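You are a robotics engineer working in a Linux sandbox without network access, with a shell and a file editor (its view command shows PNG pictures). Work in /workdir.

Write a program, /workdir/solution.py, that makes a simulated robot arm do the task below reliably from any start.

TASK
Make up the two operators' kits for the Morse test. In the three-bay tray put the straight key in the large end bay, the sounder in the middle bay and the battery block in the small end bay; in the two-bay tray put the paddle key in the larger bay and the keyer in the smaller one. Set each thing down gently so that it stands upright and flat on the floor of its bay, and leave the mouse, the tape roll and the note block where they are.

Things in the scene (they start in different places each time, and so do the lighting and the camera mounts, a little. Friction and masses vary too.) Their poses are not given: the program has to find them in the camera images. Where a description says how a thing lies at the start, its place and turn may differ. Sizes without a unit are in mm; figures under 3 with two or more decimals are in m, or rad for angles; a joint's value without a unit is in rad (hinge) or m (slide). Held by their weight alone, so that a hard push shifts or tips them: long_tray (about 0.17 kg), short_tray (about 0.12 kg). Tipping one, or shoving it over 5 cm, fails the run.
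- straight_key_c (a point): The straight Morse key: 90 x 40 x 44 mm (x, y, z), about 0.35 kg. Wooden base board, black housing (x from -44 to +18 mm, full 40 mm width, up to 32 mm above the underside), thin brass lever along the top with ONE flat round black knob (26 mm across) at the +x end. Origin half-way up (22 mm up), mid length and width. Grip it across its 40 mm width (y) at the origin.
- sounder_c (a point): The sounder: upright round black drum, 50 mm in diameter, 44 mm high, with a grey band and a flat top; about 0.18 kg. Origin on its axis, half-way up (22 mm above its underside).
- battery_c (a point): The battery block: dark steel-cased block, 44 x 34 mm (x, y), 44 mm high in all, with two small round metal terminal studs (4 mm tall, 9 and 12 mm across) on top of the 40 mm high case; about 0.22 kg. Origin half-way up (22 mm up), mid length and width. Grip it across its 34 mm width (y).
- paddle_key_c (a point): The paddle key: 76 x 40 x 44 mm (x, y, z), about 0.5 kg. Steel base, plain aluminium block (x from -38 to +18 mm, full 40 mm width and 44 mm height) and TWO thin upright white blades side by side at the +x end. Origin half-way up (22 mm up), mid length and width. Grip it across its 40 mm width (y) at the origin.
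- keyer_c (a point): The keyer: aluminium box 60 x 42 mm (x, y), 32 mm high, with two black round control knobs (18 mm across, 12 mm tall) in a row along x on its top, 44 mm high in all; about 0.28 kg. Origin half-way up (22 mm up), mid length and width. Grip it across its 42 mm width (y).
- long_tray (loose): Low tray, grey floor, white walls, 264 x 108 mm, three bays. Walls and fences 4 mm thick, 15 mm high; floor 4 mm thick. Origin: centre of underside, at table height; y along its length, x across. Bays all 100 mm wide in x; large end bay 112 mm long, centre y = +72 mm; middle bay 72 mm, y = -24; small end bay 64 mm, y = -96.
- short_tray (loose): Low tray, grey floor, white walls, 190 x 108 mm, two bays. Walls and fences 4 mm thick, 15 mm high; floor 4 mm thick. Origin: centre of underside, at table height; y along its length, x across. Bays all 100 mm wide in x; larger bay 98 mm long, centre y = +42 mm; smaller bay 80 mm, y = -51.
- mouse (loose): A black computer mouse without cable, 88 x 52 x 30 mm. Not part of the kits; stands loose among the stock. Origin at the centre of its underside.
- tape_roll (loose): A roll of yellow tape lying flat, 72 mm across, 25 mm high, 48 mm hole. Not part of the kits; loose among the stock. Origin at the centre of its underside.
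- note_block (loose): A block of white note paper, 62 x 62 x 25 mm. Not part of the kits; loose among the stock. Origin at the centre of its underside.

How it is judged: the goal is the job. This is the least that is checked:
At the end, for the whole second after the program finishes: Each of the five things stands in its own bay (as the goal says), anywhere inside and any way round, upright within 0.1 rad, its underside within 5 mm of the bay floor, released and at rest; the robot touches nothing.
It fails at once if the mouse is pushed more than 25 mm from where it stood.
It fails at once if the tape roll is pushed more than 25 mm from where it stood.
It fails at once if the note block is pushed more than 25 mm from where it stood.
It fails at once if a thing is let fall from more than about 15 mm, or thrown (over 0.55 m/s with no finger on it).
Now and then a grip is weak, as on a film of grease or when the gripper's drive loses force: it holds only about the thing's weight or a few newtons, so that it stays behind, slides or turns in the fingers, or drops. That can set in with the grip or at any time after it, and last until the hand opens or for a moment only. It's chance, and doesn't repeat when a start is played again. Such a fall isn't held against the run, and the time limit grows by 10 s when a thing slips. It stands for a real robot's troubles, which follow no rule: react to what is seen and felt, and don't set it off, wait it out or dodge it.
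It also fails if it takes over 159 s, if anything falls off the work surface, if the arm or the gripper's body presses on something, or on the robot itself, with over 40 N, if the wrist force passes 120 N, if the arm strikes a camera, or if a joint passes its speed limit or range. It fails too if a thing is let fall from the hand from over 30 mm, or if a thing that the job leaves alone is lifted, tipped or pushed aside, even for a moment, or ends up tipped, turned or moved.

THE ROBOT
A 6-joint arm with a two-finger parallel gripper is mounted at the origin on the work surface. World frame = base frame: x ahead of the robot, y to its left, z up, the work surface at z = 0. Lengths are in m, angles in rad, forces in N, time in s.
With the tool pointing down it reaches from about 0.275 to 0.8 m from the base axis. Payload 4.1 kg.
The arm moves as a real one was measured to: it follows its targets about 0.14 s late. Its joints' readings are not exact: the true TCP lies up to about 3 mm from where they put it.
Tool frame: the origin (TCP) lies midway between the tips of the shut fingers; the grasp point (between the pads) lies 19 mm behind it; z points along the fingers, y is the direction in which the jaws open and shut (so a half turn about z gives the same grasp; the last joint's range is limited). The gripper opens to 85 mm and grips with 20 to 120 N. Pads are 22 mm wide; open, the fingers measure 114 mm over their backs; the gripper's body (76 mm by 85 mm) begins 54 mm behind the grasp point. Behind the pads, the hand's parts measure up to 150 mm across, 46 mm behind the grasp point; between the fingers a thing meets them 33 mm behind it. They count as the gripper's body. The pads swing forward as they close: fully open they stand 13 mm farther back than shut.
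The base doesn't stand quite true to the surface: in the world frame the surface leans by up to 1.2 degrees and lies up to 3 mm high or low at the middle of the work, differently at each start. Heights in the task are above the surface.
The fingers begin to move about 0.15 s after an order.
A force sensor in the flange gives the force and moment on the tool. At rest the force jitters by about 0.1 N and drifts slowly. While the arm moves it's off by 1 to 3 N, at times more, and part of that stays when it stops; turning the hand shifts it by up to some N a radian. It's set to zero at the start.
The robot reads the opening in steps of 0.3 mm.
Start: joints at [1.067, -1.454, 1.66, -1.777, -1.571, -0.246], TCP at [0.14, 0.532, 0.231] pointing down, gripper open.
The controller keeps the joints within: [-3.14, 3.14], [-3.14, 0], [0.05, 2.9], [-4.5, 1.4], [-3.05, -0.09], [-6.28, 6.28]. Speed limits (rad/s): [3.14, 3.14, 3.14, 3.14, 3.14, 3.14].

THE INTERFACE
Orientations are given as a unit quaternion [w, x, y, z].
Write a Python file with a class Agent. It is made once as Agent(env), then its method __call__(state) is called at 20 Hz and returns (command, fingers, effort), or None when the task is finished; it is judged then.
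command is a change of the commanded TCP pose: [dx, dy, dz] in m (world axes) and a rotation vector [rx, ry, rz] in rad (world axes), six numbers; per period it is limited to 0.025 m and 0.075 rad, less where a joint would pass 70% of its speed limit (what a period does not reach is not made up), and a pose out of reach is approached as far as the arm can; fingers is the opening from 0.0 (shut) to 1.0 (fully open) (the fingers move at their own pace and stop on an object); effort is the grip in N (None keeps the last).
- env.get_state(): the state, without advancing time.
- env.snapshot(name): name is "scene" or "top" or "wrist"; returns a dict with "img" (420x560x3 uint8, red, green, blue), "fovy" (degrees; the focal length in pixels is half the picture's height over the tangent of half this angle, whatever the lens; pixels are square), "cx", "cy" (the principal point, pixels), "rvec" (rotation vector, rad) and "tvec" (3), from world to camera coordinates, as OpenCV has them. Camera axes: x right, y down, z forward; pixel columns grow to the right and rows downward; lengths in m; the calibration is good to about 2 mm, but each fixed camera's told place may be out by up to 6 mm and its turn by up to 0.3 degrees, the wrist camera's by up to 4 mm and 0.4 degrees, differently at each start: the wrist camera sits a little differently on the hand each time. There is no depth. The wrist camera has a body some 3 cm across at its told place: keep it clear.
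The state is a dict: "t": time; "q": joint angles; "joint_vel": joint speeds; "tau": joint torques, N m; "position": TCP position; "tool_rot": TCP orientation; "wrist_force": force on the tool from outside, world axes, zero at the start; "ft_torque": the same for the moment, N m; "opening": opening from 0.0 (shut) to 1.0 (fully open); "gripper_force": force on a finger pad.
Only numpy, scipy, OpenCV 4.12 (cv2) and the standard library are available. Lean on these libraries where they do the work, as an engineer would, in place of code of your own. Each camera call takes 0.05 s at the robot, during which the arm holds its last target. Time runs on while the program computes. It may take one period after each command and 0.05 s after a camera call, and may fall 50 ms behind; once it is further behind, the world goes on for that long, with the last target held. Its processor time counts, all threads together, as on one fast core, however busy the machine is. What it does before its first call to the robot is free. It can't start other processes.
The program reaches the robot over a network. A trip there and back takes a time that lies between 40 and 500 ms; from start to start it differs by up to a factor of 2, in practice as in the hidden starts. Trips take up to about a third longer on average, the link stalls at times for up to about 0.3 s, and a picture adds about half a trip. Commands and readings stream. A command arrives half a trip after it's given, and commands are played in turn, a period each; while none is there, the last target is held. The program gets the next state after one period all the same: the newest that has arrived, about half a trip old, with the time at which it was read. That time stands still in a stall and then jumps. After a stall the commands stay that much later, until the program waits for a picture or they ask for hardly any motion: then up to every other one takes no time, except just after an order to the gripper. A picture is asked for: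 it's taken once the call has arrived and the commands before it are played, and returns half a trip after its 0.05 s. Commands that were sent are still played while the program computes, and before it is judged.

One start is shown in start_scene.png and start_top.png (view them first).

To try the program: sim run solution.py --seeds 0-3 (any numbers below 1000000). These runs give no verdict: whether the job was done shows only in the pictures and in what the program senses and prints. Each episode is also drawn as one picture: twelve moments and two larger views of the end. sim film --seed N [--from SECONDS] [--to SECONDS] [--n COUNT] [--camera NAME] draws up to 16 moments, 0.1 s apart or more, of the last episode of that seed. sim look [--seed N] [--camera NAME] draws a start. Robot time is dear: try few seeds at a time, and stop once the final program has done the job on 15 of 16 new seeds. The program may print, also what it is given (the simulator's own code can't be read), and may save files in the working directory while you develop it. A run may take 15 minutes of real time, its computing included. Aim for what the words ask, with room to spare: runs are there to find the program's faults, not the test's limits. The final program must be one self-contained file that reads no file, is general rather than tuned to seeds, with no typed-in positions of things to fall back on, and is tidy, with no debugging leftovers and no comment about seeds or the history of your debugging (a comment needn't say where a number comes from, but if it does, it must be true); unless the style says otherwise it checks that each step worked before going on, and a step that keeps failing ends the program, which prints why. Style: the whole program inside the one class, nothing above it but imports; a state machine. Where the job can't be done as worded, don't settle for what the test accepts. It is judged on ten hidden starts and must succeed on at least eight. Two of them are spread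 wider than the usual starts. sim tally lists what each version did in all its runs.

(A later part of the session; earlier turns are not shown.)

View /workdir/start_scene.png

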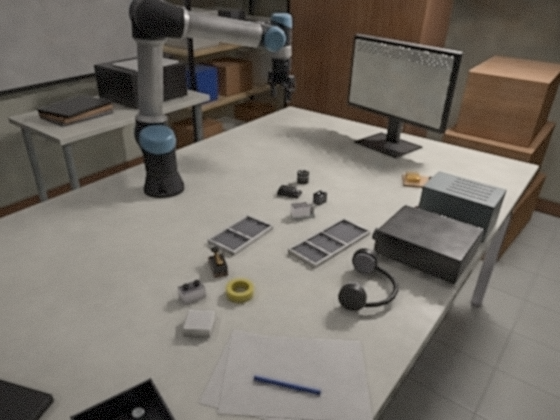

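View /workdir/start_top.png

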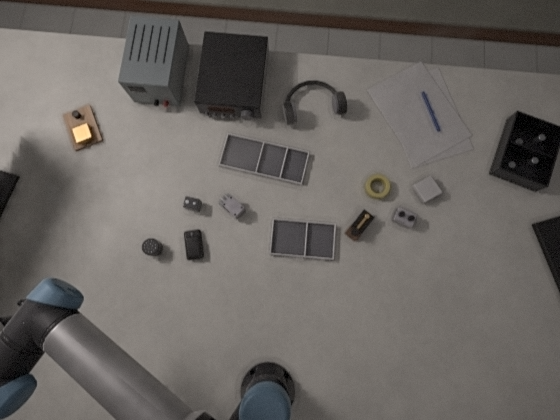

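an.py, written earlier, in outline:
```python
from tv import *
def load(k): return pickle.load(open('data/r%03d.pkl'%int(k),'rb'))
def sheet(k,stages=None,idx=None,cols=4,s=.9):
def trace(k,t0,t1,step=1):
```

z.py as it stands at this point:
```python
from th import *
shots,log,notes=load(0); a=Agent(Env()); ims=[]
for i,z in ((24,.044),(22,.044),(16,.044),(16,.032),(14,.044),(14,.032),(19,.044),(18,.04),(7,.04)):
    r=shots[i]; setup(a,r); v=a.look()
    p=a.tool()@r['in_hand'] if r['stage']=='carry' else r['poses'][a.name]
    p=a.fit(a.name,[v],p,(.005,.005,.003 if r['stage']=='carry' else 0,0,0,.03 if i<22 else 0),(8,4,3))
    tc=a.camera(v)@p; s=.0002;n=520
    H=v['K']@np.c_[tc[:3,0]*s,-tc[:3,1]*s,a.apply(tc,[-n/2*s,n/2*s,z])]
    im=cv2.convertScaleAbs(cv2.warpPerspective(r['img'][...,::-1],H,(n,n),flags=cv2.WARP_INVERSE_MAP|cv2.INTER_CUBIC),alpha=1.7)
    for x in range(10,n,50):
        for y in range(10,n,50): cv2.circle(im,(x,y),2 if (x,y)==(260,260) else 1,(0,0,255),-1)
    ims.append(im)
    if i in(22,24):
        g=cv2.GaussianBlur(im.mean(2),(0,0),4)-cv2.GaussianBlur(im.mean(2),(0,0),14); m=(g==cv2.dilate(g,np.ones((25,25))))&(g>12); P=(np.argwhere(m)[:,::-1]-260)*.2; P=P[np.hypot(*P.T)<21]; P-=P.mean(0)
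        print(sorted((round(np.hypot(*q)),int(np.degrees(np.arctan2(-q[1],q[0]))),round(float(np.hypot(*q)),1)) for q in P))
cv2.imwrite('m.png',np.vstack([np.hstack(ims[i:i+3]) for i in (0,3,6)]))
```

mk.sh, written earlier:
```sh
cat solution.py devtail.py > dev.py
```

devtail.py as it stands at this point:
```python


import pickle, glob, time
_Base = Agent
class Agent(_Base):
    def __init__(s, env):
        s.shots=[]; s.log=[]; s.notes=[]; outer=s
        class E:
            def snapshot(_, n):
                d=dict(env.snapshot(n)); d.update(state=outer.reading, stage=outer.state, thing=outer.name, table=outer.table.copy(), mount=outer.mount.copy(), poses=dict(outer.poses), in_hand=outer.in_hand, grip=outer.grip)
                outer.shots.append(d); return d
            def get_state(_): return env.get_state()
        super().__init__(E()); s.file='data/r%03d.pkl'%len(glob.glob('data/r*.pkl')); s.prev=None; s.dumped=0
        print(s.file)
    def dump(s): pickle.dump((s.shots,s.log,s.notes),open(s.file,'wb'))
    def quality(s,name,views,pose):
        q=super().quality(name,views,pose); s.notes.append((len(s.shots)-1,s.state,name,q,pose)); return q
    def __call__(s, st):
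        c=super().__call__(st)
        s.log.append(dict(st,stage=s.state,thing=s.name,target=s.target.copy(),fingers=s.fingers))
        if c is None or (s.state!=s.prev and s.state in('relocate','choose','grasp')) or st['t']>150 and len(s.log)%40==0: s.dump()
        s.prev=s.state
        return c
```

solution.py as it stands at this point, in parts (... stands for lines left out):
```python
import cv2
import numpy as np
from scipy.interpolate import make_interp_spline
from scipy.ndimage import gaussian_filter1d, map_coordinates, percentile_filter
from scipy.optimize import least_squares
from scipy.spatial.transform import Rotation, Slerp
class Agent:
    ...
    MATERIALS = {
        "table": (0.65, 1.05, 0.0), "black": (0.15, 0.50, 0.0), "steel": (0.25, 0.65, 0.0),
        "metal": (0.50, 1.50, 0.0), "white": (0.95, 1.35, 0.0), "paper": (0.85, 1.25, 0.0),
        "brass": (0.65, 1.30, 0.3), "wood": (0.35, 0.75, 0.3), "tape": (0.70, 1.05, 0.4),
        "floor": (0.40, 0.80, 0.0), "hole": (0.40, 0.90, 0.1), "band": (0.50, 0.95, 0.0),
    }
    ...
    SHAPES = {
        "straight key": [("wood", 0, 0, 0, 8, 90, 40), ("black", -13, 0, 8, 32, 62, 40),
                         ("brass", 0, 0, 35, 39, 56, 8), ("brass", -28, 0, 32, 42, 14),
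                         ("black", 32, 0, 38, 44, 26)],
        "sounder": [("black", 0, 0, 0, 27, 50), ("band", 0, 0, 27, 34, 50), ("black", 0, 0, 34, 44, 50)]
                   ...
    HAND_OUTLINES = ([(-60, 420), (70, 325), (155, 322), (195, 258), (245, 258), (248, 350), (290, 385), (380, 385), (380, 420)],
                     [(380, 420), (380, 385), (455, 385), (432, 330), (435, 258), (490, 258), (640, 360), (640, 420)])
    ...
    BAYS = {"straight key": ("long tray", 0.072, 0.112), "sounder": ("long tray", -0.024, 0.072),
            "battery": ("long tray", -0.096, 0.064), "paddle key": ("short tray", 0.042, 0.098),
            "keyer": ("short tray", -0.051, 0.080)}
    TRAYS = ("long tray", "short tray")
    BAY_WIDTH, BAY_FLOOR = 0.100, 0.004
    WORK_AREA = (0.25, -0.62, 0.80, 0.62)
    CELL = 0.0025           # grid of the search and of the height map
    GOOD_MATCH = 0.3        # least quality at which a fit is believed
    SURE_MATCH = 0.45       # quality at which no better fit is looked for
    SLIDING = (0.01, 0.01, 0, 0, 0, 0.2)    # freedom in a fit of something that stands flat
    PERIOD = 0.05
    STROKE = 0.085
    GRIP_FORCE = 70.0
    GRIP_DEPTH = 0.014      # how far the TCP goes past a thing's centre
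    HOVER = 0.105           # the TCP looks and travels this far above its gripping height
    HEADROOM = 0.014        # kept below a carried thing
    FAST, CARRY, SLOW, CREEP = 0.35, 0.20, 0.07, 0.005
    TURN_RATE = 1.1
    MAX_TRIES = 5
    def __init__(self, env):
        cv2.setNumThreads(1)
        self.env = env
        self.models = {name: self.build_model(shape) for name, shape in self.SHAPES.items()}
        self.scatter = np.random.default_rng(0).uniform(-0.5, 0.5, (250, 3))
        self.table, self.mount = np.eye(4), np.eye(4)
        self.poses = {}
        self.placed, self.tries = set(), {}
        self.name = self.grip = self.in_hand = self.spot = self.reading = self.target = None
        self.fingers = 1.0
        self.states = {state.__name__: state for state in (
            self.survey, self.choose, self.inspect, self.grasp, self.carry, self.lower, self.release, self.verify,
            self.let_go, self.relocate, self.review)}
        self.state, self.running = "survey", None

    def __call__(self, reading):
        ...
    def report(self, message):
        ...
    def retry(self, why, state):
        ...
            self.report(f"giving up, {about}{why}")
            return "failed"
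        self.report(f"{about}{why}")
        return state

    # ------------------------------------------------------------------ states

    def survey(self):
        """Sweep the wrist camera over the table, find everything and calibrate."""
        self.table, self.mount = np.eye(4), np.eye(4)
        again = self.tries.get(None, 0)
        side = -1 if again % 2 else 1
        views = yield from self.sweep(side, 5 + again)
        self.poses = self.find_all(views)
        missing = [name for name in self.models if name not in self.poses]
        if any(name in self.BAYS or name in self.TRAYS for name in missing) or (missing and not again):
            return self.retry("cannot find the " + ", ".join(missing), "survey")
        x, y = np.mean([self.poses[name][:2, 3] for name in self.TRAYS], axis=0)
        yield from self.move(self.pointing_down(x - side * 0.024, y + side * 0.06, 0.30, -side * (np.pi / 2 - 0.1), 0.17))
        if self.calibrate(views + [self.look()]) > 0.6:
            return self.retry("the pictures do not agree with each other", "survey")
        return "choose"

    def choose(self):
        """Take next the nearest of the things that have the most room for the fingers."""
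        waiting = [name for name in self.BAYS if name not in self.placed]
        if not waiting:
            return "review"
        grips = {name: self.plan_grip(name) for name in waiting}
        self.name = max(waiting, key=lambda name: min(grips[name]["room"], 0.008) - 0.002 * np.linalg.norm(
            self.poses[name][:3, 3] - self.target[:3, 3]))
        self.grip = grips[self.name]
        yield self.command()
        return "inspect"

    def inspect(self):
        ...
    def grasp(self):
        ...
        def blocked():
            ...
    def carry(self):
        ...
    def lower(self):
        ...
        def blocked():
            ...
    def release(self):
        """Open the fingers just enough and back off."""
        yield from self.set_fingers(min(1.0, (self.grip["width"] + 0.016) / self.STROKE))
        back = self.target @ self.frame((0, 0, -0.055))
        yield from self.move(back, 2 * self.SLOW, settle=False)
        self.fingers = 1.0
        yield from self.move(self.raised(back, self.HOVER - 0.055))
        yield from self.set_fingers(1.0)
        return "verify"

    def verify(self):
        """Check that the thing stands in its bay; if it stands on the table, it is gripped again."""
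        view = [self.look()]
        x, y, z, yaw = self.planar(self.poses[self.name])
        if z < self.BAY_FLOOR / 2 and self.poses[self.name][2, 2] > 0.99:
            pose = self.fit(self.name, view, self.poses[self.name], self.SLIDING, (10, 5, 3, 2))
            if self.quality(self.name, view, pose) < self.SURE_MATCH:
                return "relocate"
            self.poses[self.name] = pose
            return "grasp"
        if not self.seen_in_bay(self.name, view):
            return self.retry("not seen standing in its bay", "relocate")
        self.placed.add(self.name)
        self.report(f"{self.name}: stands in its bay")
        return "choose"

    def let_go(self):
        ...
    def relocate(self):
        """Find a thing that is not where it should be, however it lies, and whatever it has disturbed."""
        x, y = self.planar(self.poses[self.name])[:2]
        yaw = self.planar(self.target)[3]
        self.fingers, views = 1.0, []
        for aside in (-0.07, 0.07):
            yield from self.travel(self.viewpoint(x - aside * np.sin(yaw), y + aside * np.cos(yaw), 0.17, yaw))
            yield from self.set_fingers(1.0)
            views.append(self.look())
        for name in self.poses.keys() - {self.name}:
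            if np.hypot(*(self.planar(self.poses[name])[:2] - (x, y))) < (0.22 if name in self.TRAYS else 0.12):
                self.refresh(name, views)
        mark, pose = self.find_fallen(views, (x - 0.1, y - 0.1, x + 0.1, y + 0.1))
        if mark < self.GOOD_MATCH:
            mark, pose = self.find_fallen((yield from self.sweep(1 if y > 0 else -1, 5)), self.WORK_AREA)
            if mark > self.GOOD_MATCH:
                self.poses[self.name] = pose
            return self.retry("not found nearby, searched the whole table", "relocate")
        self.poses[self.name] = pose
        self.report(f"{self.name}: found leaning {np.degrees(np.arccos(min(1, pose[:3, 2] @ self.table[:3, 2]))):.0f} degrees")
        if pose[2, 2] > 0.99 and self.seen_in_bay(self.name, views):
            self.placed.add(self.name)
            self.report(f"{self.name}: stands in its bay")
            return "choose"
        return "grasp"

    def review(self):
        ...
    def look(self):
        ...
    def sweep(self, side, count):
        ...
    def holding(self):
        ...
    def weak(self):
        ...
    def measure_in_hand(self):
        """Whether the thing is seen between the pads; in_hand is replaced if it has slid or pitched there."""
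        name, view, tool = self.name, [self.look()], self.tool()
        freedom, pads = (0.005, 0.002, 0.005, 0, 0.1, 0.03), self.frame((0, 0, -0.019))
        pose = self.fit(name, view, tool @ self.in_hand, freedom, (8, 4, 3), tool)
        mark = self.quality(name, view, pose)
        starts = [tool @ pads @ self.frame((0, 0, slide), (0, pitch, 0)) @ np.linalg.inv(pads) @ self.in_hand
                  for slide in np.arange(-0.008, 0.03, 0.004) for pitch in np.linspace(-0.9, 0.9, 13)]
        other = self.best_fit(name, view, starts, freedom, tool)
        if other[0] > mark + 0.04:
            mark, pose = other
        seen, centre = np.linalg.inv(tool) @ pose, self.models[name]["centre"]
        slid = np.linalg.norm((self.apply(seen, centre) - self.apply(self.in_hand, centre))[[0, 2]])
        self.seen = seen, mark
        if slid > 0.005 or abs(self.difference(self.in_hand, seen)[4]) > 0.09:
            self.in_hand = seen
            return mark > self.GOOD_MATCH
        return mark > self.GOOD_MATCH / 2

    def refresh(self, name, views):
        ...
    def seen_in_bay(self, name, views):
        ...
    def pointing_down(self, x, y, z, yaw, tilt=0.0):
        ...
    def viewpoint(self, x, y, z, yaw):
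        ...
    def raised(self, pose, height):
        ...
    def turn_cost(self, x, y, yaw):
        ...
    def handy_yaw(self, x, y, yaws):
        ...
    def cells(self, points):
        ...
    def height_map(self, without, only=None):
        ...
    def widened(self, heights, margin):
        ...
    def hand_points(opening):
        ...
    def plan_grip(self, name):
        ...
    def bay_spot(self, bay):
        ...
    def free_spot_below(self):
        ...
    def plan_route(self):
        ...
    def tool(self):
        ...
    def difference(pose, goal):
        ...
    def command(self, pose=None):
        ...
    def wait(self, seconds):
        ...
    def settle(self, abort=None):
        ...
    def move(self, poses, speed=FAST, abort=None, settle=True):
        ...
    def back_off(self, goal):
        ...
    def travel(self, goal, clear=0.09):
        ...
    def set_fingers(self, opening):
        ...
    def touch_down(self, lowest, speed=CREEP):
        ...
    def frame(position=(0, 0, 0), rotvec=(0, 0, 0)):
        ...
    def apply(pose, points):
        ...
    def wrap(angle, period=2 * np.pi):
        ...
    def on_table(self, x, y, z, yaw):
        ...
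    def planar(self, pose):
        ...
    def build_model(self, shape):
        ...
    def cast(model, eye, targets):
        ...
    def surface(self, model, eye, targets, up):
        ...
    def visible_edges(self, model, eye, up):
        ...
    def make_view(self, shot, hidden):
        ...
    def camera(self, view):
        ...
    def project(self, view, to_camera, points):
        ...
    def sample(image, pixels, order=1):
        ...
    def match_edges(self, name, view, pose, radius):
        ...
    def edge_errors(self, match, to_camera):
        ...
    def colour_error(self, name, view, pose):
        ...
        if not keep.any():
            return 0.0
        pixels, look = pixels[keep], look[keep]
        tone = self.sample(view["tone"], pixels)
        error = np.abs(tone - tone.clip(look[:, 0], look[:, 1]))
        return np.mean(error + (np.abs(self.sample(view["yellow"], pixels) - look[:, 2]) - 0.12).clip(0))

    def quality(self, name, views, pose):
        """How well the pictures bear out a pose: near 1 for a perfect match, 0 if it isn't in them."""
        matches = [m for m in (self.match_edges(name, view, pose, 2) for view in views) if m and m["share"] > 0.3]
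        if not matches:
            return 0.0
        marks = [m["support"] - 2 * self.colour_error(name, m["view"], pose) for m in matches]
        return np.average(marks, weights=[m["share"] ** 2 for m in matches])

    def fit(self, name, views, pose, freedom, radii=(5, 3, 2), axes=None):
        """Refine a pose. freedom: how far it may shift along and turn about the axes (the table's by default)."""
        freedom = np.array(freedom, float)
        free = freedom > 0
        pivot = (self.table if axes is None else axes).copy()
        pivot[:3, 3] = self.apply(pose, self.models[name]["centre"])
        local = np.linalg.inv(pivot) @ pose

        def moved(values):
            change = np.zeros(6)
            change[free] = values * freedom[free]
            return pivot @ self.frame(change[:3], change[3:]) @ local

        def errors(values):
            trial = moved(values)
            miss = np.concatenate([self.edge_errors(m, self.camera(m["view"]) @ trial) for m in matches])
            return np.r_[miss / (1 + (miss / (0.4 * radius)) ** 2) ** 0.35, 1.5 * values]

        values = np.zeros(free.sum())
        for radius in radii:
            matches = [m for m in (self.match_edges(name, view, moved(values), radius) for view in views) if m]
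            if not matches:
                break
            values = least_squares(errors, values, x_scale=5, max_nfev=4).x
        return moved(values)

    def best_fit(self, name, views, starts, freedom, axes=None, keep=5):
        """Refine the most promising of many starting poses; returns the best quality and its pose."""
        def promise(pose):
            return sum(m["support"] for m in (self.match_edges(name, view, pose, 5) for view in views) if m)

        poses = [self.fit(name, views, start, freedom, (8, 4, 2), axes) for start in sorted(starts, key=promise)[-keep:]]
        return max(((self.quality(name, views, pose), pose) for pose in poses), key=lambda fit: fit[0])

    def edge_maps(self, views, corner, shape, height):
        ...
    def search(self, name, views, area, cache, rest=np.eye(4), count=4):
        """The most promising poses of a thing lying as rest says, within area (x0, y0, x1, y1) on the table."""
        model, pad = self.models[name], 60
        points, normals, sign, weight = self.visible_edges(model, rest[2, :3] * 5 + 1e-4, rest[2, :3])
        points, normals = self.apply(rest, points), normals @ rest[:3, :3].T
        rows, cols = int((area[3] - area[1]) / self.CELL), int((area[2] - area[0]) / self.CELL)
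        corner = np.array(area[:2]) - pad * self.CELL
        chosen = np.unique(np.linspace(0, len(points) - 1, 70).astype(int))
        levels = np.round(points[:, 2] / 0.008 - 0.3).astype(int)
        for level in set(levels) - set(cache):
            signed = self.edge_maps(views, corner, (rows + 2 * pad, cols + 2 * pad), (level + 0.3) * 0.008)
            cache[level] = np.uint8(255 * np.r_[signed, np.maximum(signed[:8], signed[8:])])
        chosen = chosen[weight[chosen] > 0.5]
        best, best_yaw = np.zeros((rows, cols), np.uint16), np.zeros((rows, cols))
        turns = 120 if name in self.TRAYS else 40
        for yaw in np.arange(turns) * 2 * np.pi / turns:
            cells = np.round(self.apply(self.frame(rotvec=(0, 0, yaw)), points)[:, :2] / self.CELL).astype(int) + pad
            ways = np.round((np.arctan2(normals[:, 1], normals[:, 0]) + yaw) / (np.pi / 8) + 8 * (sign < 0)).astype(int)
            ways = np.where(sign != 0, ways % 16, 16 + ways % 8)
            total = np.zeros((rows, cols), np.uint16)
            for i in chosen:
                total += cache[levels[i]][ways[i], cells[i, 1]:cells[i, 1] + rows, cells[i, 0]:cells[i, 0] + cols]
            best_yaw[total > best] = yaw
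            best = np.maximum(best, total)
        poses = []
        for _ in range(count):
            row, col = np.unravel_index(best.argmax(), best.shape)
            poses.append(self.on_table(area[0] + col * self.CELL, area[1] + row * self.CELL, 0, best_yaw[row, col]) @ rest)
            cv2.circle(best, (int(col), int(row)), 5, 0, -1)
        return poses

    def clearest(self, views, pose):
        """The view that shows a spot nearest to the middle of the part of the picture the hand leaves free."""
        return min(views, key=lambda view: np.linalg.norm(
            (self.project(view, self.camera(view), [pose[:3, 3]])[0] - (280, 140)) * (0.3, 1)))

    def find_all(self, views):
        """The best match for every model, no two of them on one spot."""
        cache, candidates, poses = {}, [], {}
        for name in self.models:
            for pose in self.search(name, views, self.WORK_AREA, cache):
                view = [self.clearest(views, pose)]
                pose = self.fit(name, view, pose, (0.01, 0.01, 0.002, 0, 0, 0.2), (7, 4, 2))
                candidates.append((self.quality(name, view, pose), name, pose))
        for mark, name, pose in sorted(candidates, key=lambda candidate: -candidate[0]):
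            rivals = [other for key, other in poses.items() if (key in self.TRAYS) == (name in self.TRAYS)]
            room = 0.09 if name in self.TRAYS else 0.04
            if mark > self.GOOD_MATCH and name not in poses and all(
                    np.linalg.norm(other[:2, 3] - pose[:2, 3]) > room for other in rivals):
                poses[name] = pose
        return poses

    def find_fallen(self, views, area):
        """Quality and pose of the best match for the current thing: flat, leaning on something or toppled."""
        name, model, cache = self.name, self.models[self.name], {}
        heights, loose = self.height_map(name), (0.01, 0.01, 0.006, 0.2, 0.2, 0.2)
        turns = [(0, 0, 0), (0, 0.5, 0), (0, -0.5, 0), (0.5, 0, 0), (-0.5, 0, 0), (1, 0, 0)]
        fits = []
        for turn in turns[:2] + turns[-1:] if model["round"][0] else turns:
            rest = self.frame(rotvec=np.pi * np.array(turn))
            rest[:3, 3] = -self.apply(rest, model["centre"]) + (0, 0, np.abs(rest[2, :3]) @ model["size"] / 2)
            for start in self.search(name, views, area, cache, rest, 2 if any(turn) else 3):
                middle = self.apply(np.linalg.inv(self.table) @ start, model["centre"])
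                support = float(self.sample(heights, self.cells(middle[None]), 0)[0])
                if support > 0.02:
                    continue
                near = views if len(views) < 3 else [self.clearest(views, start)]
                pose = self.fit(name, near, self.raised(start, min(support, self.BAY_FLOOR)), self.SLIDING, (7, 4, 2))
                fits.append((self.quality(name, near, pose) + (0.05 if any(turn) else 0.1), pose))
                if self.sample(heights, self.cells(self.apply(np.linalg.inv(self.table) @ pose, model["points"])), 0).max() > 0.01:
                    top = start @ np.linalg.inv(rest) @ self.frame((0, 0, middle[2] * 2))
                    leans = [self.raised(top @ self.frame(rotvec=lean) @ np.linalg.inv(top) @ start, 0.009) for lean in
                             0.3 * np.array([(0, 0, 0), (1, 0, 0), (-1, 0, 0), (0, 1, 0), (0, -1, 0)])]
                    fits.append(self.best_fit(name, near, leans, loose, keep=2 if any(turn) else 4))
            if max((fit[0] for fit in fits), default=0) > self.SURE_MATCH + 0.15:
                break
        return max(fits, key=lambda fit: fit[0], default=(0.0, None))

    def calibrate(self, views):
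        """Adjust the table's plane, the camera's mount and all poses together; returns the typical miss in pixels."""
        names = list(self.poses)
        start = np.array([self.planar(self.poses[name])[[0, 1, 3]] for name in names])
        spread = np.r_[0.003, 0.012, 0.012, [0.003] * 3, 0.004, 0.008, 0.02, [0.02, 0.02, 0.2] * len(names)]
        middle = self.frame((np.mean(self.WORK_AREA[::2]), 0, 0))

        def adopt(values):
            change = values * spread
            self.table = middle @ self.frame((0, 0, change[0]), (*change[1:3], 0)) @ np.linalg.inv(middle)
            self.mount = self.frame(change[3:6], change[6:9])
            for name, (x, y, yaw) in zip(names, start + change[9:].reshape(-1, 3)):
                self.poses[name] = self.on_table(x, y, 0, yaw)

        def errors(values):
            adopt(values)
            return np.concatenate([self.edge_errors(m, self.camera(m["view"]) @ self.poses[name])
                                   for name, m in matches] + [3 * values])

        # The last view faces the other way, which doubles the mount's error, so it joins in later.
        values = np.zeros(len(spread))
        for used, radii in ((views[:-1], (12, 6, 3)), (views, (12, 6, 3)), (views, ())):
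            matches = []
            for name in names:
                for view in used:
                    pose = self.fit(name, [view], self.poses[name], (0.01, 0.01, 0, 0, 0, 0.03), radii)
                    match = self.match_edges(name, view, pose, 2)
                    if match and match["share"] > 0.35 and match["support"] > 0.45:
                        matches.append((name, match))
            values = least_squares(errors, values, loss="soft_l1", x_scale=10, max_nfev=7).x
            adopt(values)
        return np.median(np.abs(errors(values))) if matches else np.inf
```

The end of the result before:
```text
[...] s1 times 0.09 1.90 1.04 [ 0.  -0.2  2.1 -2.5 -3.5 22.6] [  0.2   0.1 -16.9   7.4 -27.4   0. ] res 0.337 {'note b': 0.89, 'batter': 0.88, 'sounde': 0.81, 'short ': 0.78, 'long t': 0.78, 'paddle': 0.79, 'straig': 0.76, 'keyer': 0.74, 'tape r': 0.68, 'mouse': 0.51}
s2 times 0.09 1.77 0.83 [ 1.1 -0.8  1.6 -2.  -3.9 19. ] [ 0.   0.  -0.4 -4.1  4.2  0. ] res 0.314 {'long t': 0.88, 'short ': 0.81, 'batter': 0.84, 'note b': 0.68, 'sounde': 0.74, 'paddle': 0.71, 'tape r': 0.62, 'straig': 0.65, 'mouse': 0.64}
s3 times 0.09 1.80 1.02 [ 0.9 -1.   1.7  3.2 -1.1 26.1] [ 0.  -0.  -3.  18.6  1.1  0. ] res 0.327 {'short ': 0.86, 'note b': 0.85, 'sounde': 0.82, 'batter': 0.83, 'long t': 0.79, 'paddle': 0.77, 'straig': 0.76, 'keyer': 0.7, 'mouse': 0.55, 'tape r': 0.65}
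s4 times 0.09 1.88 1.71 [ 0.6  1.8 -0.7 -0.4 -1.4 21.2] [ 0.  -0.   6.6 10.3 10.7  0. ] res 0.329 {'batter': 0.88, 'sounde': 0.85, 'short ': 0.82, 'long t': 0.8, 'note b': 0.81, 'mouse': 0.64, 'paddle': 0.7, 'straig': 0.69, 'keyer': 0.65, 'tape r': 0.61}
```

```bash
cd /workdir; python3 - <<'E'
s=open('solution.py').read()
s=s.replace("        self.seen = seen, mark\n","")
open('solution.py','w').write(s)
d=open('devtail.py').read()
d=d.replace("s.file='data/r%03d.pkl'%len(glob.glob('data/r*.pkl')); s.prev=None; s.dumped=0","s.prev=None; s.claim()")
d=d.replace("    def dump(s)","""    def claim(s):
        for k in range(1000):
            s.file='data/r%03d.pkl'%k
            try: open(s.file,'xb').close(); return
            except FileExistsError: pass
    def dump(s)""")
open('devtail.py','w').write(d)
E
cat >> an.py <<'E'
def brief(k):
    shots,log,notes=load(k); a=Agent(None); a.table=shots[-1]['table']; Ti=np.linalg.inv(a.table)
    print('run',k,'table',(a.difference(np.eye(4),a.table)*1e3).round(1)[2:5],'mount',(a.difference(np.eye(4),shots[-1]['mount'])*1e3).round(1),'q6 %.1f..%.1f'%(min(l['q'][5] for l in log),max(l['q'][5] for l in log)))
    best={}
    for i,st,n,q,p in notes:
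        kk=(st,i if st!='survey' else 0,n); best[kk]=max(best.get(kk,-9),q)
    for st in('survey','inspect','carry','verify','review'): print('  ',st,' '.join('%s%.2f'%(n[:2],q) for (s_,i,n),q in best.items() if s_==st and (st=='survey' or 'tray' not in n)))
    out=[]
    for l0,l1 in zip(log,log[1:]):
        if l0['stage']=='lower' and l1['stage']=='release': out.append('%s z%.1f F%.0f'%(l0['thing'][:2],a.apply(Ti,l0['position'])[2]*1e3,max(l['wrist_force'][2] for l in log if abs(l['t']-l0['t'])<.5)))
    print('   contact',out)
    w=[(round(l['t'],1),round(l['gripper_force'])) for l in log if l['stage'] in('carry','lower') and l['gripper_force']<55 and l['fingers']==0]
    if w: print('   weak',w[0],w[-1],len(w))
E
sh mk.sh; time sim run dev.py --seeds 2-5; python3 -c "
from an import *
for k in range(1,5): brief(k)"
```

```text
seed 2: stopped at 26.86 s: the program stopped with an error, or used up its computing time (26.86 s, 2.62 s of it while the program computed)
  peaks (forces smoothed over 0.04 s; joint_speed as a share of its limit): {'wrist_N': 6.0, 'joint_speed': 0.52}
  printed:
    Traceback (most recent call last):
      File "/workdir/dev.py", line 989, in __call__
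        c=super().__call__(st)
      File "/workdir/dev.py", line 93, in __call__
        return next(self.running)
    TypeError: 'str' object is not an iterator
    data/r001.pkl
     22.0 s: paddle key: the grip gave way, putting it down to grip afresh
seed 3: stopped at 29.66 s: the program stopped with an error, or used up its computing time (29.66 s, 3.08 s of it while the program computed)
  peaks (forces smoothed over 0.04 s; joint_speed as a share of its limit): {'wrist_N': 7.48, 'joint_speed': 0.5}
  printed:
    Traceback (most recent call last):
      File "/workdir/dev.py", line 989, in __call__
        c=super().__call__(st)
      File "/workdir/dev.py", line 93, in __call__
        return next(self.running)
    TypeError: 'str' object is not an iterator
    data/r003.pkl
     29.5 s: paddle key: stands in its bay
seed 4: stopped at 29.39 s: the program stopped with an error, or used up its computing time (29.39 s, 3.28 s of it while the program computed)
  peaks (forces smoothed over 0.04 s; joint_speed as a share of its limit): {'wrist_N': 12.17, 'joint_speed': 0.48}
  printed:
    Traceback (most recent call last):
      File "/workdir/dev.py", line 989, in __call__
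        c=super().__call__(st)
      File "/workdir/dev.py", line 93, in __call__
        return next(self.running)
    TypeError: 'str' object is not an iterator
    data/r004.pkl
     29.2 s: straight key: stands in its bay
seed 5: stopped at 40.99 s: the program stopped with an error, or used up its computing time (40.99 s, 4.33 s of it while the program computed)
  peaks (forces smoothed over 0.04 s; joint_speed as a share of its limit): {'wrist_N': 5.78, 'joint_speed': 0.51}
  printed:
    Traceback (most recent call last):
      File "/workdir/dev.py", line 989, in __call__
        c=super().__call__(st)
      File "/workdir/dev.py", line 93, in __call__
        return next(self.running)
    TypeError: 'str' object is not an iterator
    data/r002.pkl
      8.7 s: cannot find the sounder
     40.8 s: battery: stands in its bay
seed 2 drawn, picture: /workdir/pics/film_11_2.png
seed 3 drawn, picture: /workdir/pics/film_11_3.png
seed 4 drawn, picture: /workdir/pics/film_11_4.png
seed 5 drawn, picture: /workdir/pics/film_11_5.png
4 run
run 1 table [-0.5 16.1  0.9] mount [ 1.8  3.   4.2  0.2 -2.2 27. ] q6 -2.6..1.4
   survey st0.67 so0.70 ba0.85 pa0.75 ke0.62 mo0.62 ta0.66 no0.76 lo0.85 sh0.82
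   inspect pa0.67
   carry 
   verify 
   review 
   contact []
run 2 table [-7.6 19.8 -7.7] mount [ 2.6 -3.8  1.5 -2.7 -5.3 26.5] q6 -2.6..2.3
   survey st0.72 so0.36 ba0.73 pa0.78 ke0.70 mo0.61 ta0.62 no0.85 lo0.79 sh0.86
   inspect ba0.67
   carry 
   verify 
   review 
   contact []
run 3 table [-10.1   9.7 -16.7] mount [ 1.9  0.6  2.  -0.8 -7.6 21.8] q6 -2.6..1.5
   survey st0.72 so0.72 ba0.84 pa0.76 ke0.60 mo0.57 ta0.72 no0.88 lo0.81 sh0.85
   inspect pa0.69
   carry 
   verify 
   review 
   contact []
run 4 table [ 2.2 -3.5  7.2] mount [ 3.6  0.1  1.8  0.2 -9.5 19. ] q6 -2.6..1.3
   survey st0.64 so0.62 ba0.74 pa0.70 ke0.75 mo0.59 ta0.65 no0.92 lo0.86 sh0.82
   inspect st0.67
   carry 
   verify 
   review 
   contact []

real	0m47.148s
user	0m0.042s
sys	0m0.008s
```

```bash
cd /workdir; python3 - <<'E'
s=open('solution.py').read()
s=s.replace('''        yield from self.set_fingers(1.0)
        return "verify"''','''        return "verify"''').replace('''it is gripped again."""
''','''it is gripped again."""
        yield from self.set_fingers(1.0)
''')
open('solution.py','w').write(s)
d=open('devtail.py').read()
d=d.replace("        c=super().__call__(st)\n","        try: c=super().__call__(st)\n        except Exception: s.dump(); raise\n")
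open('devtail.py','w').write(d)
E
python3 -c "
from an import *
shots,log,notes=load(2); a=Agent(None)
for i,st,n,q,p in notes:
    if n=='sounder': print(i,round(q,2),(a.planar(p)*[1e3,1e3,1e3,57.3]).round())
print(a.planar(shots[-1]['poses']['sounder']))
"; sim film --seed 2 --from 19.5 --to 26.5 --n 12 --camera wrist
```

```text
4 0.12 [ 544. -351.    0.  -70.]
4 0.22 [ 543. -364.   -1.  -71.]
4 0.08 [ 538. -344.   -0.  -40.]
4 -0.03 [ 555. -348.   -0.  -88.]
10 0.18 [ 544. -364.    0.  169.]
10 0.24 [ 547. -350.   -0.  109.]
10 0.06 [ 534. -365.   -0.   99.]
10 0.36 [ 540. -355.   -0. -123.]
[ 0.54504905 -0.35593172 -0.01038952 -2.26092602]
picture: /workdir/pics/part_0_2.png
```

View /workdir/pics/part_0_2.png

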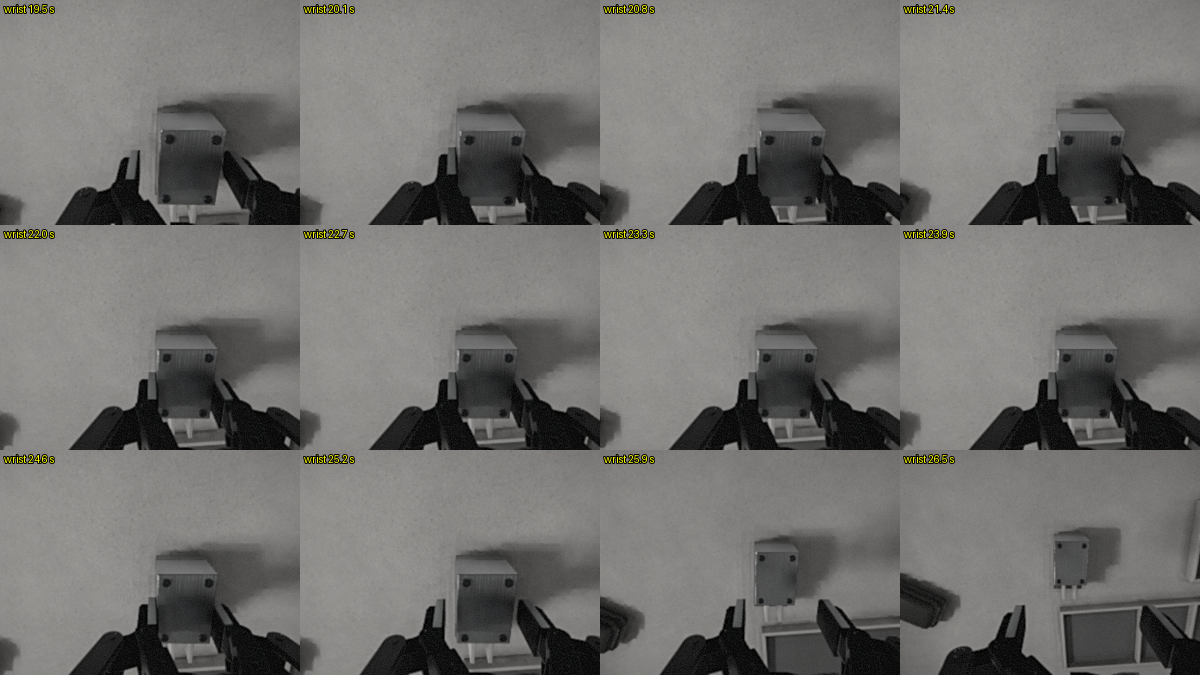

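```bash
cd /workdir; python3 - <<'E'
s=open('solution.py').read()
def rep(a,b):
    global s
    assert s.count(a)==1,(a,s.count(a)); s=s.replace(a,b)
rep('''        self.scatter =''','''        self.models["drum"] = self.build_model(self.SHAPES["sounder"][:3])
        self.scatter =''')
rep("missing = [name for name in self.models","missing = [name for name in self.SHAPES")
rep("        for name in self.models:\n            for pose in self.search","        for name in self.SHAPES:\n            for pose in self.search")
rep("model, pad = self.models[name], 60",'model, pad = self.models["drum" if name == "sounder" else name], 60')
rep('''        freedom = np.array(freedom, float)
''','''        if name == "sounder" and axes is None and radii:
            # The grille's dots repeat and would mislead a coarse fit: the bare drum goes first, then their turn.
            pose = self.fit("drum", views, pose, freedom, radii)
            spins = [pose @ self.frame(rotvec=(0, 0, spin)) for spin in np.radians(np.arange(-30, 30, 7.5))]
            pose, radii = max(spins, key=lambda spun: self.promise(name, views, spun, 2)), (2,)
        freedom = np.array(freedom, float)
''')
rep('''        def promise(pose):
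            return sum(m["support"] for m in (self.match_edges(name, view, pose, 5) for view in views) if m)

        poses = [self.fit(name, views, start, freedom, (8, 4, 2), axes) for start in sorted(starts, key=promise)[-keep:]]
''','''        starts = sorted(starts, key=lambda start: self.promise(name, views, start, 5))[-keep:]
        poses = [self.fit(name, views, start, freedom, (8, 4, 2), axes) for start in starts]
''')
rep('''    def quality(self''','''    def promise(self, name, views, pose, radius):
        """A quick measure of how many of a pose's edges have a picture edge nearby."""
        return sum(m["support"] for m in (self.match_edges(name, view, pose, radius) for view in views) if m)

    def quality(self''')
open('solution.py','w').write(s)
E
cat > ts.py <<'E'
from an import *
for k in sys.argv[1:]:
    if k[0]=='s': shots=pickle.load(open(f'data/{k}.pkl','rb'))[0][3:7]
    else: shots=load(k)[0][:5]
    a=Agent(None); Q=[]; q0=a.quality
    def q(n,v,p): x=q0(n,v,p); Q.append((n,x,p)); return x
    a.quality=q; V=[a.make_view(r,a.HAND_OUTLINES) for r in shots]; P=a.find_all(V); out=[]
    for n in a.SHAPES:
        if n not in P: out.append(n[:2]+' MISSING'); continue
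        g=[x for m,x,p in Q if p is P[n]][0]
        o=[x for m,x,p in Q if m==n and (np.linalg.norm((p-P[n])[:2,3])>.02 or (n in('straight key','paddle key')+a.TRAYS and p[:2,0]@P[n][:2,0]<.9))]
        out.append('%s %.2f/%.2f'%(n[:2],g,max(o,default=0)))
    print(k,' '.join(out))
E
python3 ts.py s0 s1 s2 s3 s4 0 1 2 3 4; sh mk.sh
```

```text
s0 st 0.63/0.16 so 0.72/0.12 ba 0.77/0.36 pa 0.70/0.14 ke 0.67/0.24 mo 0.57/0.28 ta 0.63/-0.11 no 0.80/-0.08 lo 0.83/0.64 sh 0.82/0.59
s1 st 0.73/0.39 so 0.86/0.09 ba 0.88/0.46 pa 0.77/0.47 ke 0.72/0.23 mo 0.50/0.33 ta 0.66/-0.20 no 0.92/0.38 lo 0.77/0.51 sh 0.84/0.57
s2 st 0.63/0.16 so 0.72/0.14 ba 0.83/0.51 pa 0.71/0.37 ke MISSING mo 0.62/0.40 ta 0.64/-0.06 no 0.81/0.07 lo 0.95/0.57 sh 0.85/0.78
s3 st 0.72/0.40 so 0.84/-0.15 ba 0.81/0.50 pa 0.77/0.24 ke 0.69/0.25 mo 0.67/0.22 ta 0.65/-0.20 no 0.86/0.12 lo 0.80/0.49 sh 0.90/0.61
s4 st 0.68/0.25 so 0.87/0.15 ba 0.90/0.38 pa 0.69/0.26 ke 0.67/0.16 mo 0.71/0.40 ta 0.61/-0.20 no 0.78/0.24 lo 0.85/0.56 sh 0.86/0.67
0 st 0.61/0.10 so 0.76/-0.06 ba 0.90/0.49 pa 0.68/0.43 ke 0.65/0.29 mo 0.69/0.49 ta 0.66/-0.06 no 0.84/0.33 lo 0.80/0.50 sh 0.85/0.58
1 st 0.67/0.39 so 0.66/0.09 ba 0.85/0.43 pa 0.75/0.00 ke 0.62/0.22 mo 0.62/0.25 ta 0.66/-0.11 no 0.76/0.13 lo 0.85/0.56 sh 0.82/0.65
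2 st 0.72/0.33 so MISSING ba 0.73/0.35 pa 0.77/0.46 ke 0.70/0.18 mo 0.61/0.39 ta 0.62/-0.03 no 0.85/0.04 lo 0.79/0.48 sh 0.86/0.64
3 st 0.72/0.38 so 0.72/-0.06 ba 0.84/0.26 pa 0.76/0.38 ke 0.60/0.18 mo 0.57/0.27 ta 0.72/-0.06 no 0.88/0.27 lo 0.81/0.55 sh 0.85/0.62
4 st 0.64/0.05 so 0.66/0.16 ba 0.74/0.39 pa 0.70/0.13 ke 0.75/0.22 mo 0.59/0.39 ta 0.65/-0.22 no 0.92/0.06 lo 0.87/0.62 sh 0.82/0.62
```

```bash
cd /workdir; cat > z.py <<'E'
from an import *
shots=load(2)[0][:5]; a=Agent(None); V=[a.make_view(r,a.HAND_OUTLINES) for r in shots]; ims=[]
for p in a.search('sounder',V,a.WORK_AREA,{}):
    v=a.clearest(V,p); i=[k for k in range(5) if V[k] is v][0]; row=[]
    p1=a.fit('drum',[v],p,(.01,.01,.002,0,0,.2),(7,4,2)); p2=a.fit('sounder',[v],p,(.01,.01,.002,0,0,.2),(7,4,2))
    for n,q in(('drum',p),('drum',p1),('sounder',p2)):
        u=a.project(v,a.camera(v),[p[:3,3]])[0].astype(int)*4
        im=cv2.copyMakeBorder(draw(a,shots[i],v,{n:q},4),200,200,200,200,0); row.append(im[u[1]:u[1]+400,u[0]:u[0]+400]); print(i,n,(a.planar(q)*1e3).round(),round(a.quality(n,[v],q),2),round(a.colour_error(n,v,q),2))
    ims.append(np.hstack(row))
cv2.imwrite('m.png',np.vstack(ims))
E
python3 z.py
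```

View /workdir/m.png

```text
4 drum [ 542. -352.    0.  628.] -0.0 0.08
4 drum [ 544. -353.    0.  628.] 0.03 0.07
4 sounder [ 544. -352.    0.  873.] 0.02 0.09
3 drum [ 620. -335.    0.  157.] -0.01 0.11
3 drum [ 623. -336.    0.  212.] 0.05 0.1
3 sounder [ 623. -335.    0.  205.] -0.03 0.11
0 drum [420. 395.   0. 942.] -0.13 0.19
0 drum [421. 395.   0. 868.] -0.12 0.18
0 sounder [422. 395.  -1. 459.] -0.19 0.18
4 drum [ 545. -365.    0. 1100.] 0.28 0.02
4 drum [ 546. -361.   -0. 1084.] 0.36 0.02
4 sounder [ 546. -360.   -1. 1028.] 0.28 0.02
```

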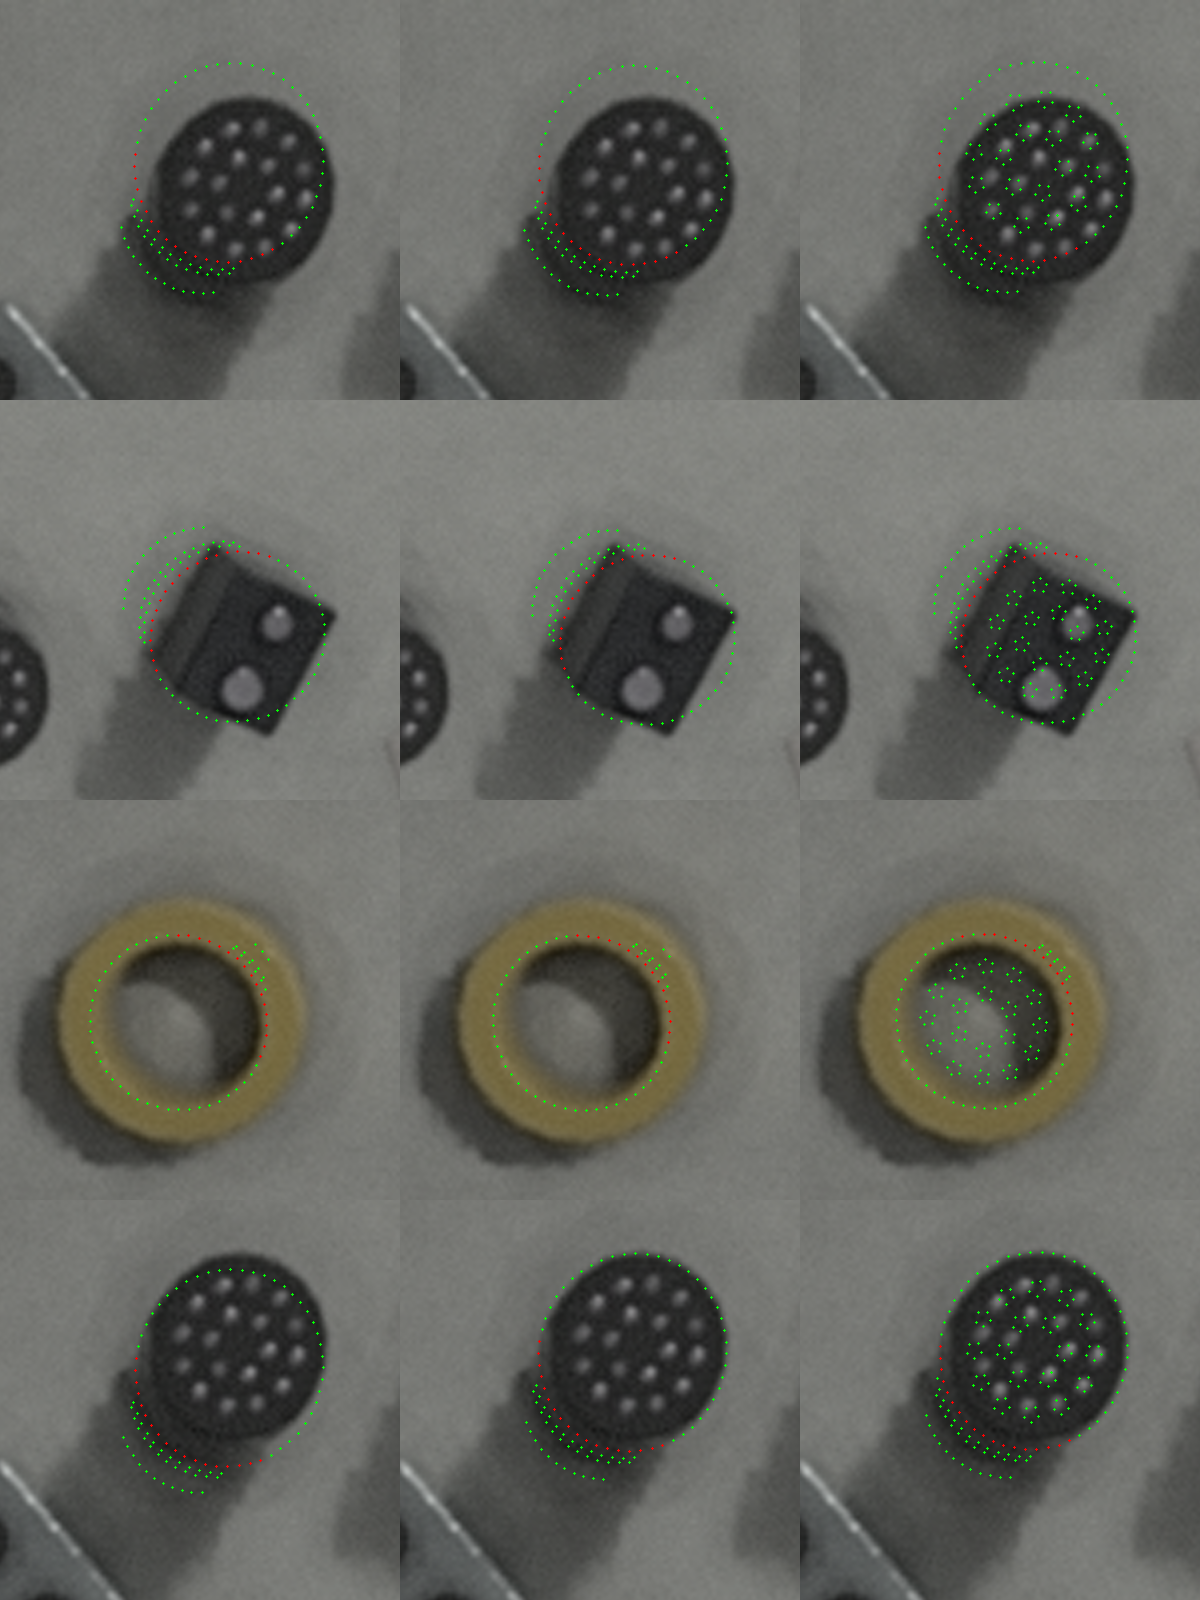

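```bash
cd /workdir; python3 - <<'E'
s=open('solution.py').read()
def rep(a,b):
    global s
    assert s.count(a)==1,(a,s.count(a)); s=s.replace(a,b)
def between(a,b,new):
    global s
    i=s.index(a); j=s.index(b,i); s=s[:i]+new+s[j:]
rep('self.build_model(self.SHAPES["sounder"][:3])','self.build_model([("black", 0, 0, 0, 44, 50)])')
between('    def survey(self):','    def choose(self):','''    def survey(self):
        """Sweep the wrist camera over the table, calibrate it on the trays, then find everything else."""
        self.table, self.mount, self.poses = np.eye(4), np.eye(4), {}
        again = self.tries.get(None, 0)
        side = -1 if again % 2 else 1
        views = yield from self.sweep(side, 5 + again)
        if self.find_all(self.TRAYS, views):
            return self.retry("cannot find both trays", "survey")
        x, y = np.mean([self.poses[name][:2, 3] for name in self.TRAYS], axis=0)
        yield from self.move(self.viewpoint(x, y, 0.30, -side * (np.pi / 2 - 0.1)))
        views.append(self.look())
        # The last view faces the other way, which doubles the mount's error, so it joins in second.
        self.calibrate(views[:-1], (12, 6, 3))
        self.calibrate(views, (12, 6, 3))
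        missing = self.find_all([name for name in self.SHAPES if name not in self.TRAYS], views)
        if any(name in self.BAYS for name in missing) or (missing and not again):
            return self.retry("cannot find the " + ", ".join(missing), "survey")
        self.calibrate(views, (5, 3))
        if self.calibrate(views, ()) > 0.6:
            return self.retry("the pictures do not agree with each other", "survey")
        return "choose"

''')
between('    def find_all(','    def find_fallen(','''    def find_all(self, names, views):
        """Enter the best match for each name in poses, no two on one spot; returns the names not found."""
        cache, candidates = {}, []
        for name in names:
            for pose in self.search(name, views, self.WORK_AREA, cache, count=6 if name in self.TRAYS else 4):
                view = [self.clearest(views, pose)]
                pose = self.fit(name, view, pose, (0.01, 0.01, 0.003, 0, 0, 0.2), (10, 5, 2) if name in self.TRAYS else (6, 3, 2))
                candidates.append((self.quality(name, view, pose), name, pose))
        # A part of the long tray looks much like the short one, so the long one is settled first.
        for mark, name, pose in sorted(candidates, key=lambda entry: (entry[1] != "long tray", -entry[0])):
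            if mark > self.GOOD_MATCH and name not in self.poses and not self.occupied(pose, name):
                self.poses[name] = pose
        return [name for name in names if name not in self.poses]

    def occupied(self, pose, name):
        """Whether the middle of a thing at pose would lie within the outline of another one already found."""
        return any((np.abs(self.apply(np.linalg.inv(other), pose[:3, 3])[:2]) < self.models[key]["size"][:2] / 2 + 0.012).all()
                   for key, other in self.poses.items() if key != name and (name in self.TRAYS or key not in self.TRAYS))

''')
rep('def calibrate(self, views):','def calibrate(self, views, radii):')
rep('''all poses together; returns the typical miss in pixels."""''','''all poses together; returns the typical miss in pixels.

        radii: how far, in pixels, each picture is searched for each thing beforehand.
        """''')
between('        # The last view faces the other way, which doubles the mount\'s error, so it joins in later.','        return np.median(np.abs(errors','''        matches = []
        for name in names:
            for view in views:
                match = self.match_edges(name, view, self.fit(name, [view], self.poses[name], (0.01, 0.01, 0, 0, 0, 0.03), radii), 2)
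                if match and match["share"] > 0.35 and match["support"] > 0.45:
                    matches.append((name, match))
        plane = self.difference(np.eye(4), np.linalg.inv(middle) @ self.table @ middle)[2:5]
        values = np.r_[plane, self.difference(np.eye(4), self.mount), np.zeros(start.size)] / spread
        values = least_squares(errors, values, loss="soft_l1", x_scale=10, max_nfev=8).x
''')
rep('''            for start in self.search(name, views, area, cache, rest, 2 if any(turn) else 3):
''','''            starts = self.search(name, views, area, cache, rest, 2 if any(turn) else 3)
            if model["round"][0] and any(turn):
                starts += [start @ self.frame((0, 0, model["size"][2]), (np.pi, 0, 0)) for start in starts]
            for start in starts:
''')
rep('turns[:2] + turns[-1:] if model','turns[:2] if model')
open('solution.py','w').write(s)
E
cat > ts.py <<'E'
from an import *
for k in sys.argv[1:]:
    if k[0]=='s': shots=pickle.load(open(f'data/{k}.pkl','rb'))[0]; shots=shots[3:7]+shots[8:9]
    else: shots=[r for r in load(k)[0] if r['stage']=='survey']; shots=shots[:6] if len(shots)<8 else shots[-7:]
    a=Agent(None); Q=[]; q0=a.quality; t=time.time()
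    def q(n,v,p): x=q0(n,v,p); Q.append((n,x,p)); return x
    a.quality=q; V=[a.make_view(r,a.HAND_OUTLINES) for r in shots]; a.find_all(a.TRAYS,V[:-1]); P=dict(a.poses); out=[]
    a.calibrate(V[:-1],(12,6,3)); a.calibrate(V,(12,6,3)); T1=a.table; a.find_all([n for n in a.SHAPES if n not in a.TRAYS],V); P={**a.poses,**P}
    a.calibrate(V,(5,3)); e=a.calibrate(V,())
    for n in a.SHAPES:
        if n not in P: out.append(n[:2]+' MISSING'); continue
        g=[x for m,x,p in Q if p is P[n]][0]
        o=[x for m,x,p in Q if m==n and (np.linalg.norm((p-P[n])[:2,3])>.02 or (n in('straight key','paddle key')+a.TRAYS and p[:2,0]@P[n][:2,0]<.9))]
        out.append('%s %.2f/%.2f'%(n[:2],g,max(o,default=0)))
    print(k,' '.join(out),'\n    ',(a.difference(np.eye(4),T1)*1e3).round(1)[2:5],(a.difference(np.eye(4),a.table)*1e3).round(1)[2:5],(a.difference(np.eye(4),a.mount)*1e3).round(1),'%.2f %.1fs'%(e,time.time()-t))
E
python3 ts.py s0 s1 s2 s3 s4 0 1 2 3 4; sh mk.sh
```

```text
s0 st 0.67/0.15 so 0.75/0.08 ba 0.74/0.32 pa 0.71/0.04 ke 0.69/0.18 mo 0.52/0.30 ta 0.65/-0.13 no 0.74/0.13 lo 0.82/0.64 sh 0.82/0.59 
     [-2.6 18.2 -2.5] [-5.  18.2 -7. ] [ 1.7  2.1  3.  -1.9 -2.1 27.7] 0.30 4.1s
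s1 st 0.77/0.03 so 0.88/-0.06 ba 0.88/0.30 pa 0.77/0.48 ke 0.71/0.24 mo 0.57/0.27 ta 0.67/-0.08 no 0.92/0.26 lo 0.77/0.54 sh 0.84/0.57 
     [ -6.4  11.9 -10.3] [-15.8   7.6 -25.6] [ 0.1 -0.2  2.1 -2.3 -3.6 22.6] 0.33 4.2s
s2 st 0.66/0.19 so 0.74/0.08 ba 0.84/0.50 pa 0.72/0.24 ke 0.64/0.24 mo 0.65/0.40 ta 0.64/-0.15 no 0.81/0.08 lo 0.95/0.57 sh 0.85/0.78 
     [ 2.5 -3.4  8. ] [-0.4 -4.4  4.1] [ 1.1 -0.8  1.6 -1.9 -3.9 19. ] 0.32 3.5s
s3 st 0.77/0.42 so 0.88/0.06 ba 0.78/0.44 pa 0.78/0.24 ke 0.71/0.29 mo 0.68/0.31 ta 0.65/0.00 no 0.87/-0.09 lo 0.80/0.50 sh 0.90/0.61 
     [-2.4 13.   2.3] [-3.5 16.8  0.1] [ 0.7 -0.5  2.1  4.4 -0.5 25.5] 0.35 4.4s
s4 st 0.69/0.26 so 0.84/0.01 ba 0.89/0.38 pa 0.69/0.13 ke 0.66/0.15 mo 0.70/0.41 ta 0.62/-0.25 no 0.80/0.14 lo 0.85/0.56 sh 0.86/0.68 
     [10.2  7.  17. ] [ 7.6 11.  12.6] [ 0.3  1.8 -0.7 -0.5 -0.8 21.4] 0.33 4.7s
0 st 0.63/0.25 so 0.78/-0.02 ba 0.91/0.56 pa 0.69/0.44 ke 0.66/0.24 mo 0.71/0.50 ta 0.68/-0.09 no 0.86/0.33 lo 0.81/0.51 sh 0.85/0.56 
     [ 7.9  0.6 17.3] [ 7.4  1.5 16.5] [-1.9  2.5  2.9  0.  -3.9 22.3] 0.30 3.4s
1 st 0.71/0.29 so 0.71/-0.12 ba 0.86/0.38 pa 0.75/0.22 ke 0.63/0.14 mo 0.60/0.27 ta 0.67/-0.13 no 0.81/0.05 lo 0.85/0.56 sh 0.82/0.65 
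     [-0.3 11.7  3.4] [-0.9 16.3  0.9] [ 1.7  3.1  3.8  0.3 -2.1 27.1] 0.35 5.3s
2 st 0.72/0.29 so 0.81/0.03 ba 0.82/0.45 pa 0.80/0.49 ke 0.76/0.20 mo 0.61/0.31 ta 0.60/-0.04 no 0.83/-0.03 lo 0.74/0.58 sh 0.81/0.61 
     [-4.8 20.3 -4.2] [-8.  20.  -8.6] [ 2.8 -4.1  1.5 -3.4 -5.7 26.5] 0.34 3.8s
3 st 0.75/0.35 so 0.76/0.11 ba 0.87/0.25 pa 0.77/0.44 ke 0.62/0.18 mo 0.62/0.27 ta 0.75/-0.08 no 0.86/0.31 lo 0.81/0.55 sh 0.86/0.72 
     [ -9.2   6.  -14.9] [-10.7   9.5 -17.8] [ 2.   0.6  2.  -0.9 -7.8 21.8] 0.31 4.3s
4 st 0.65/0.05 so 0.67/0.17 ba 0.82/0.37 pa 0.73/0.22 ke 0.76/0.31 mo 0.63/0.24 ta 0.66/-0.22 no 0.91/0.08 lo 0.87/0.62 sh 0.83/0.62 
     [ 5.   3.8 11.9] [ 2.2 -3.4  7.1] [ 3.7  0.1  1.8  0.1 -9.7 18.9] 0.33 3.9s
```

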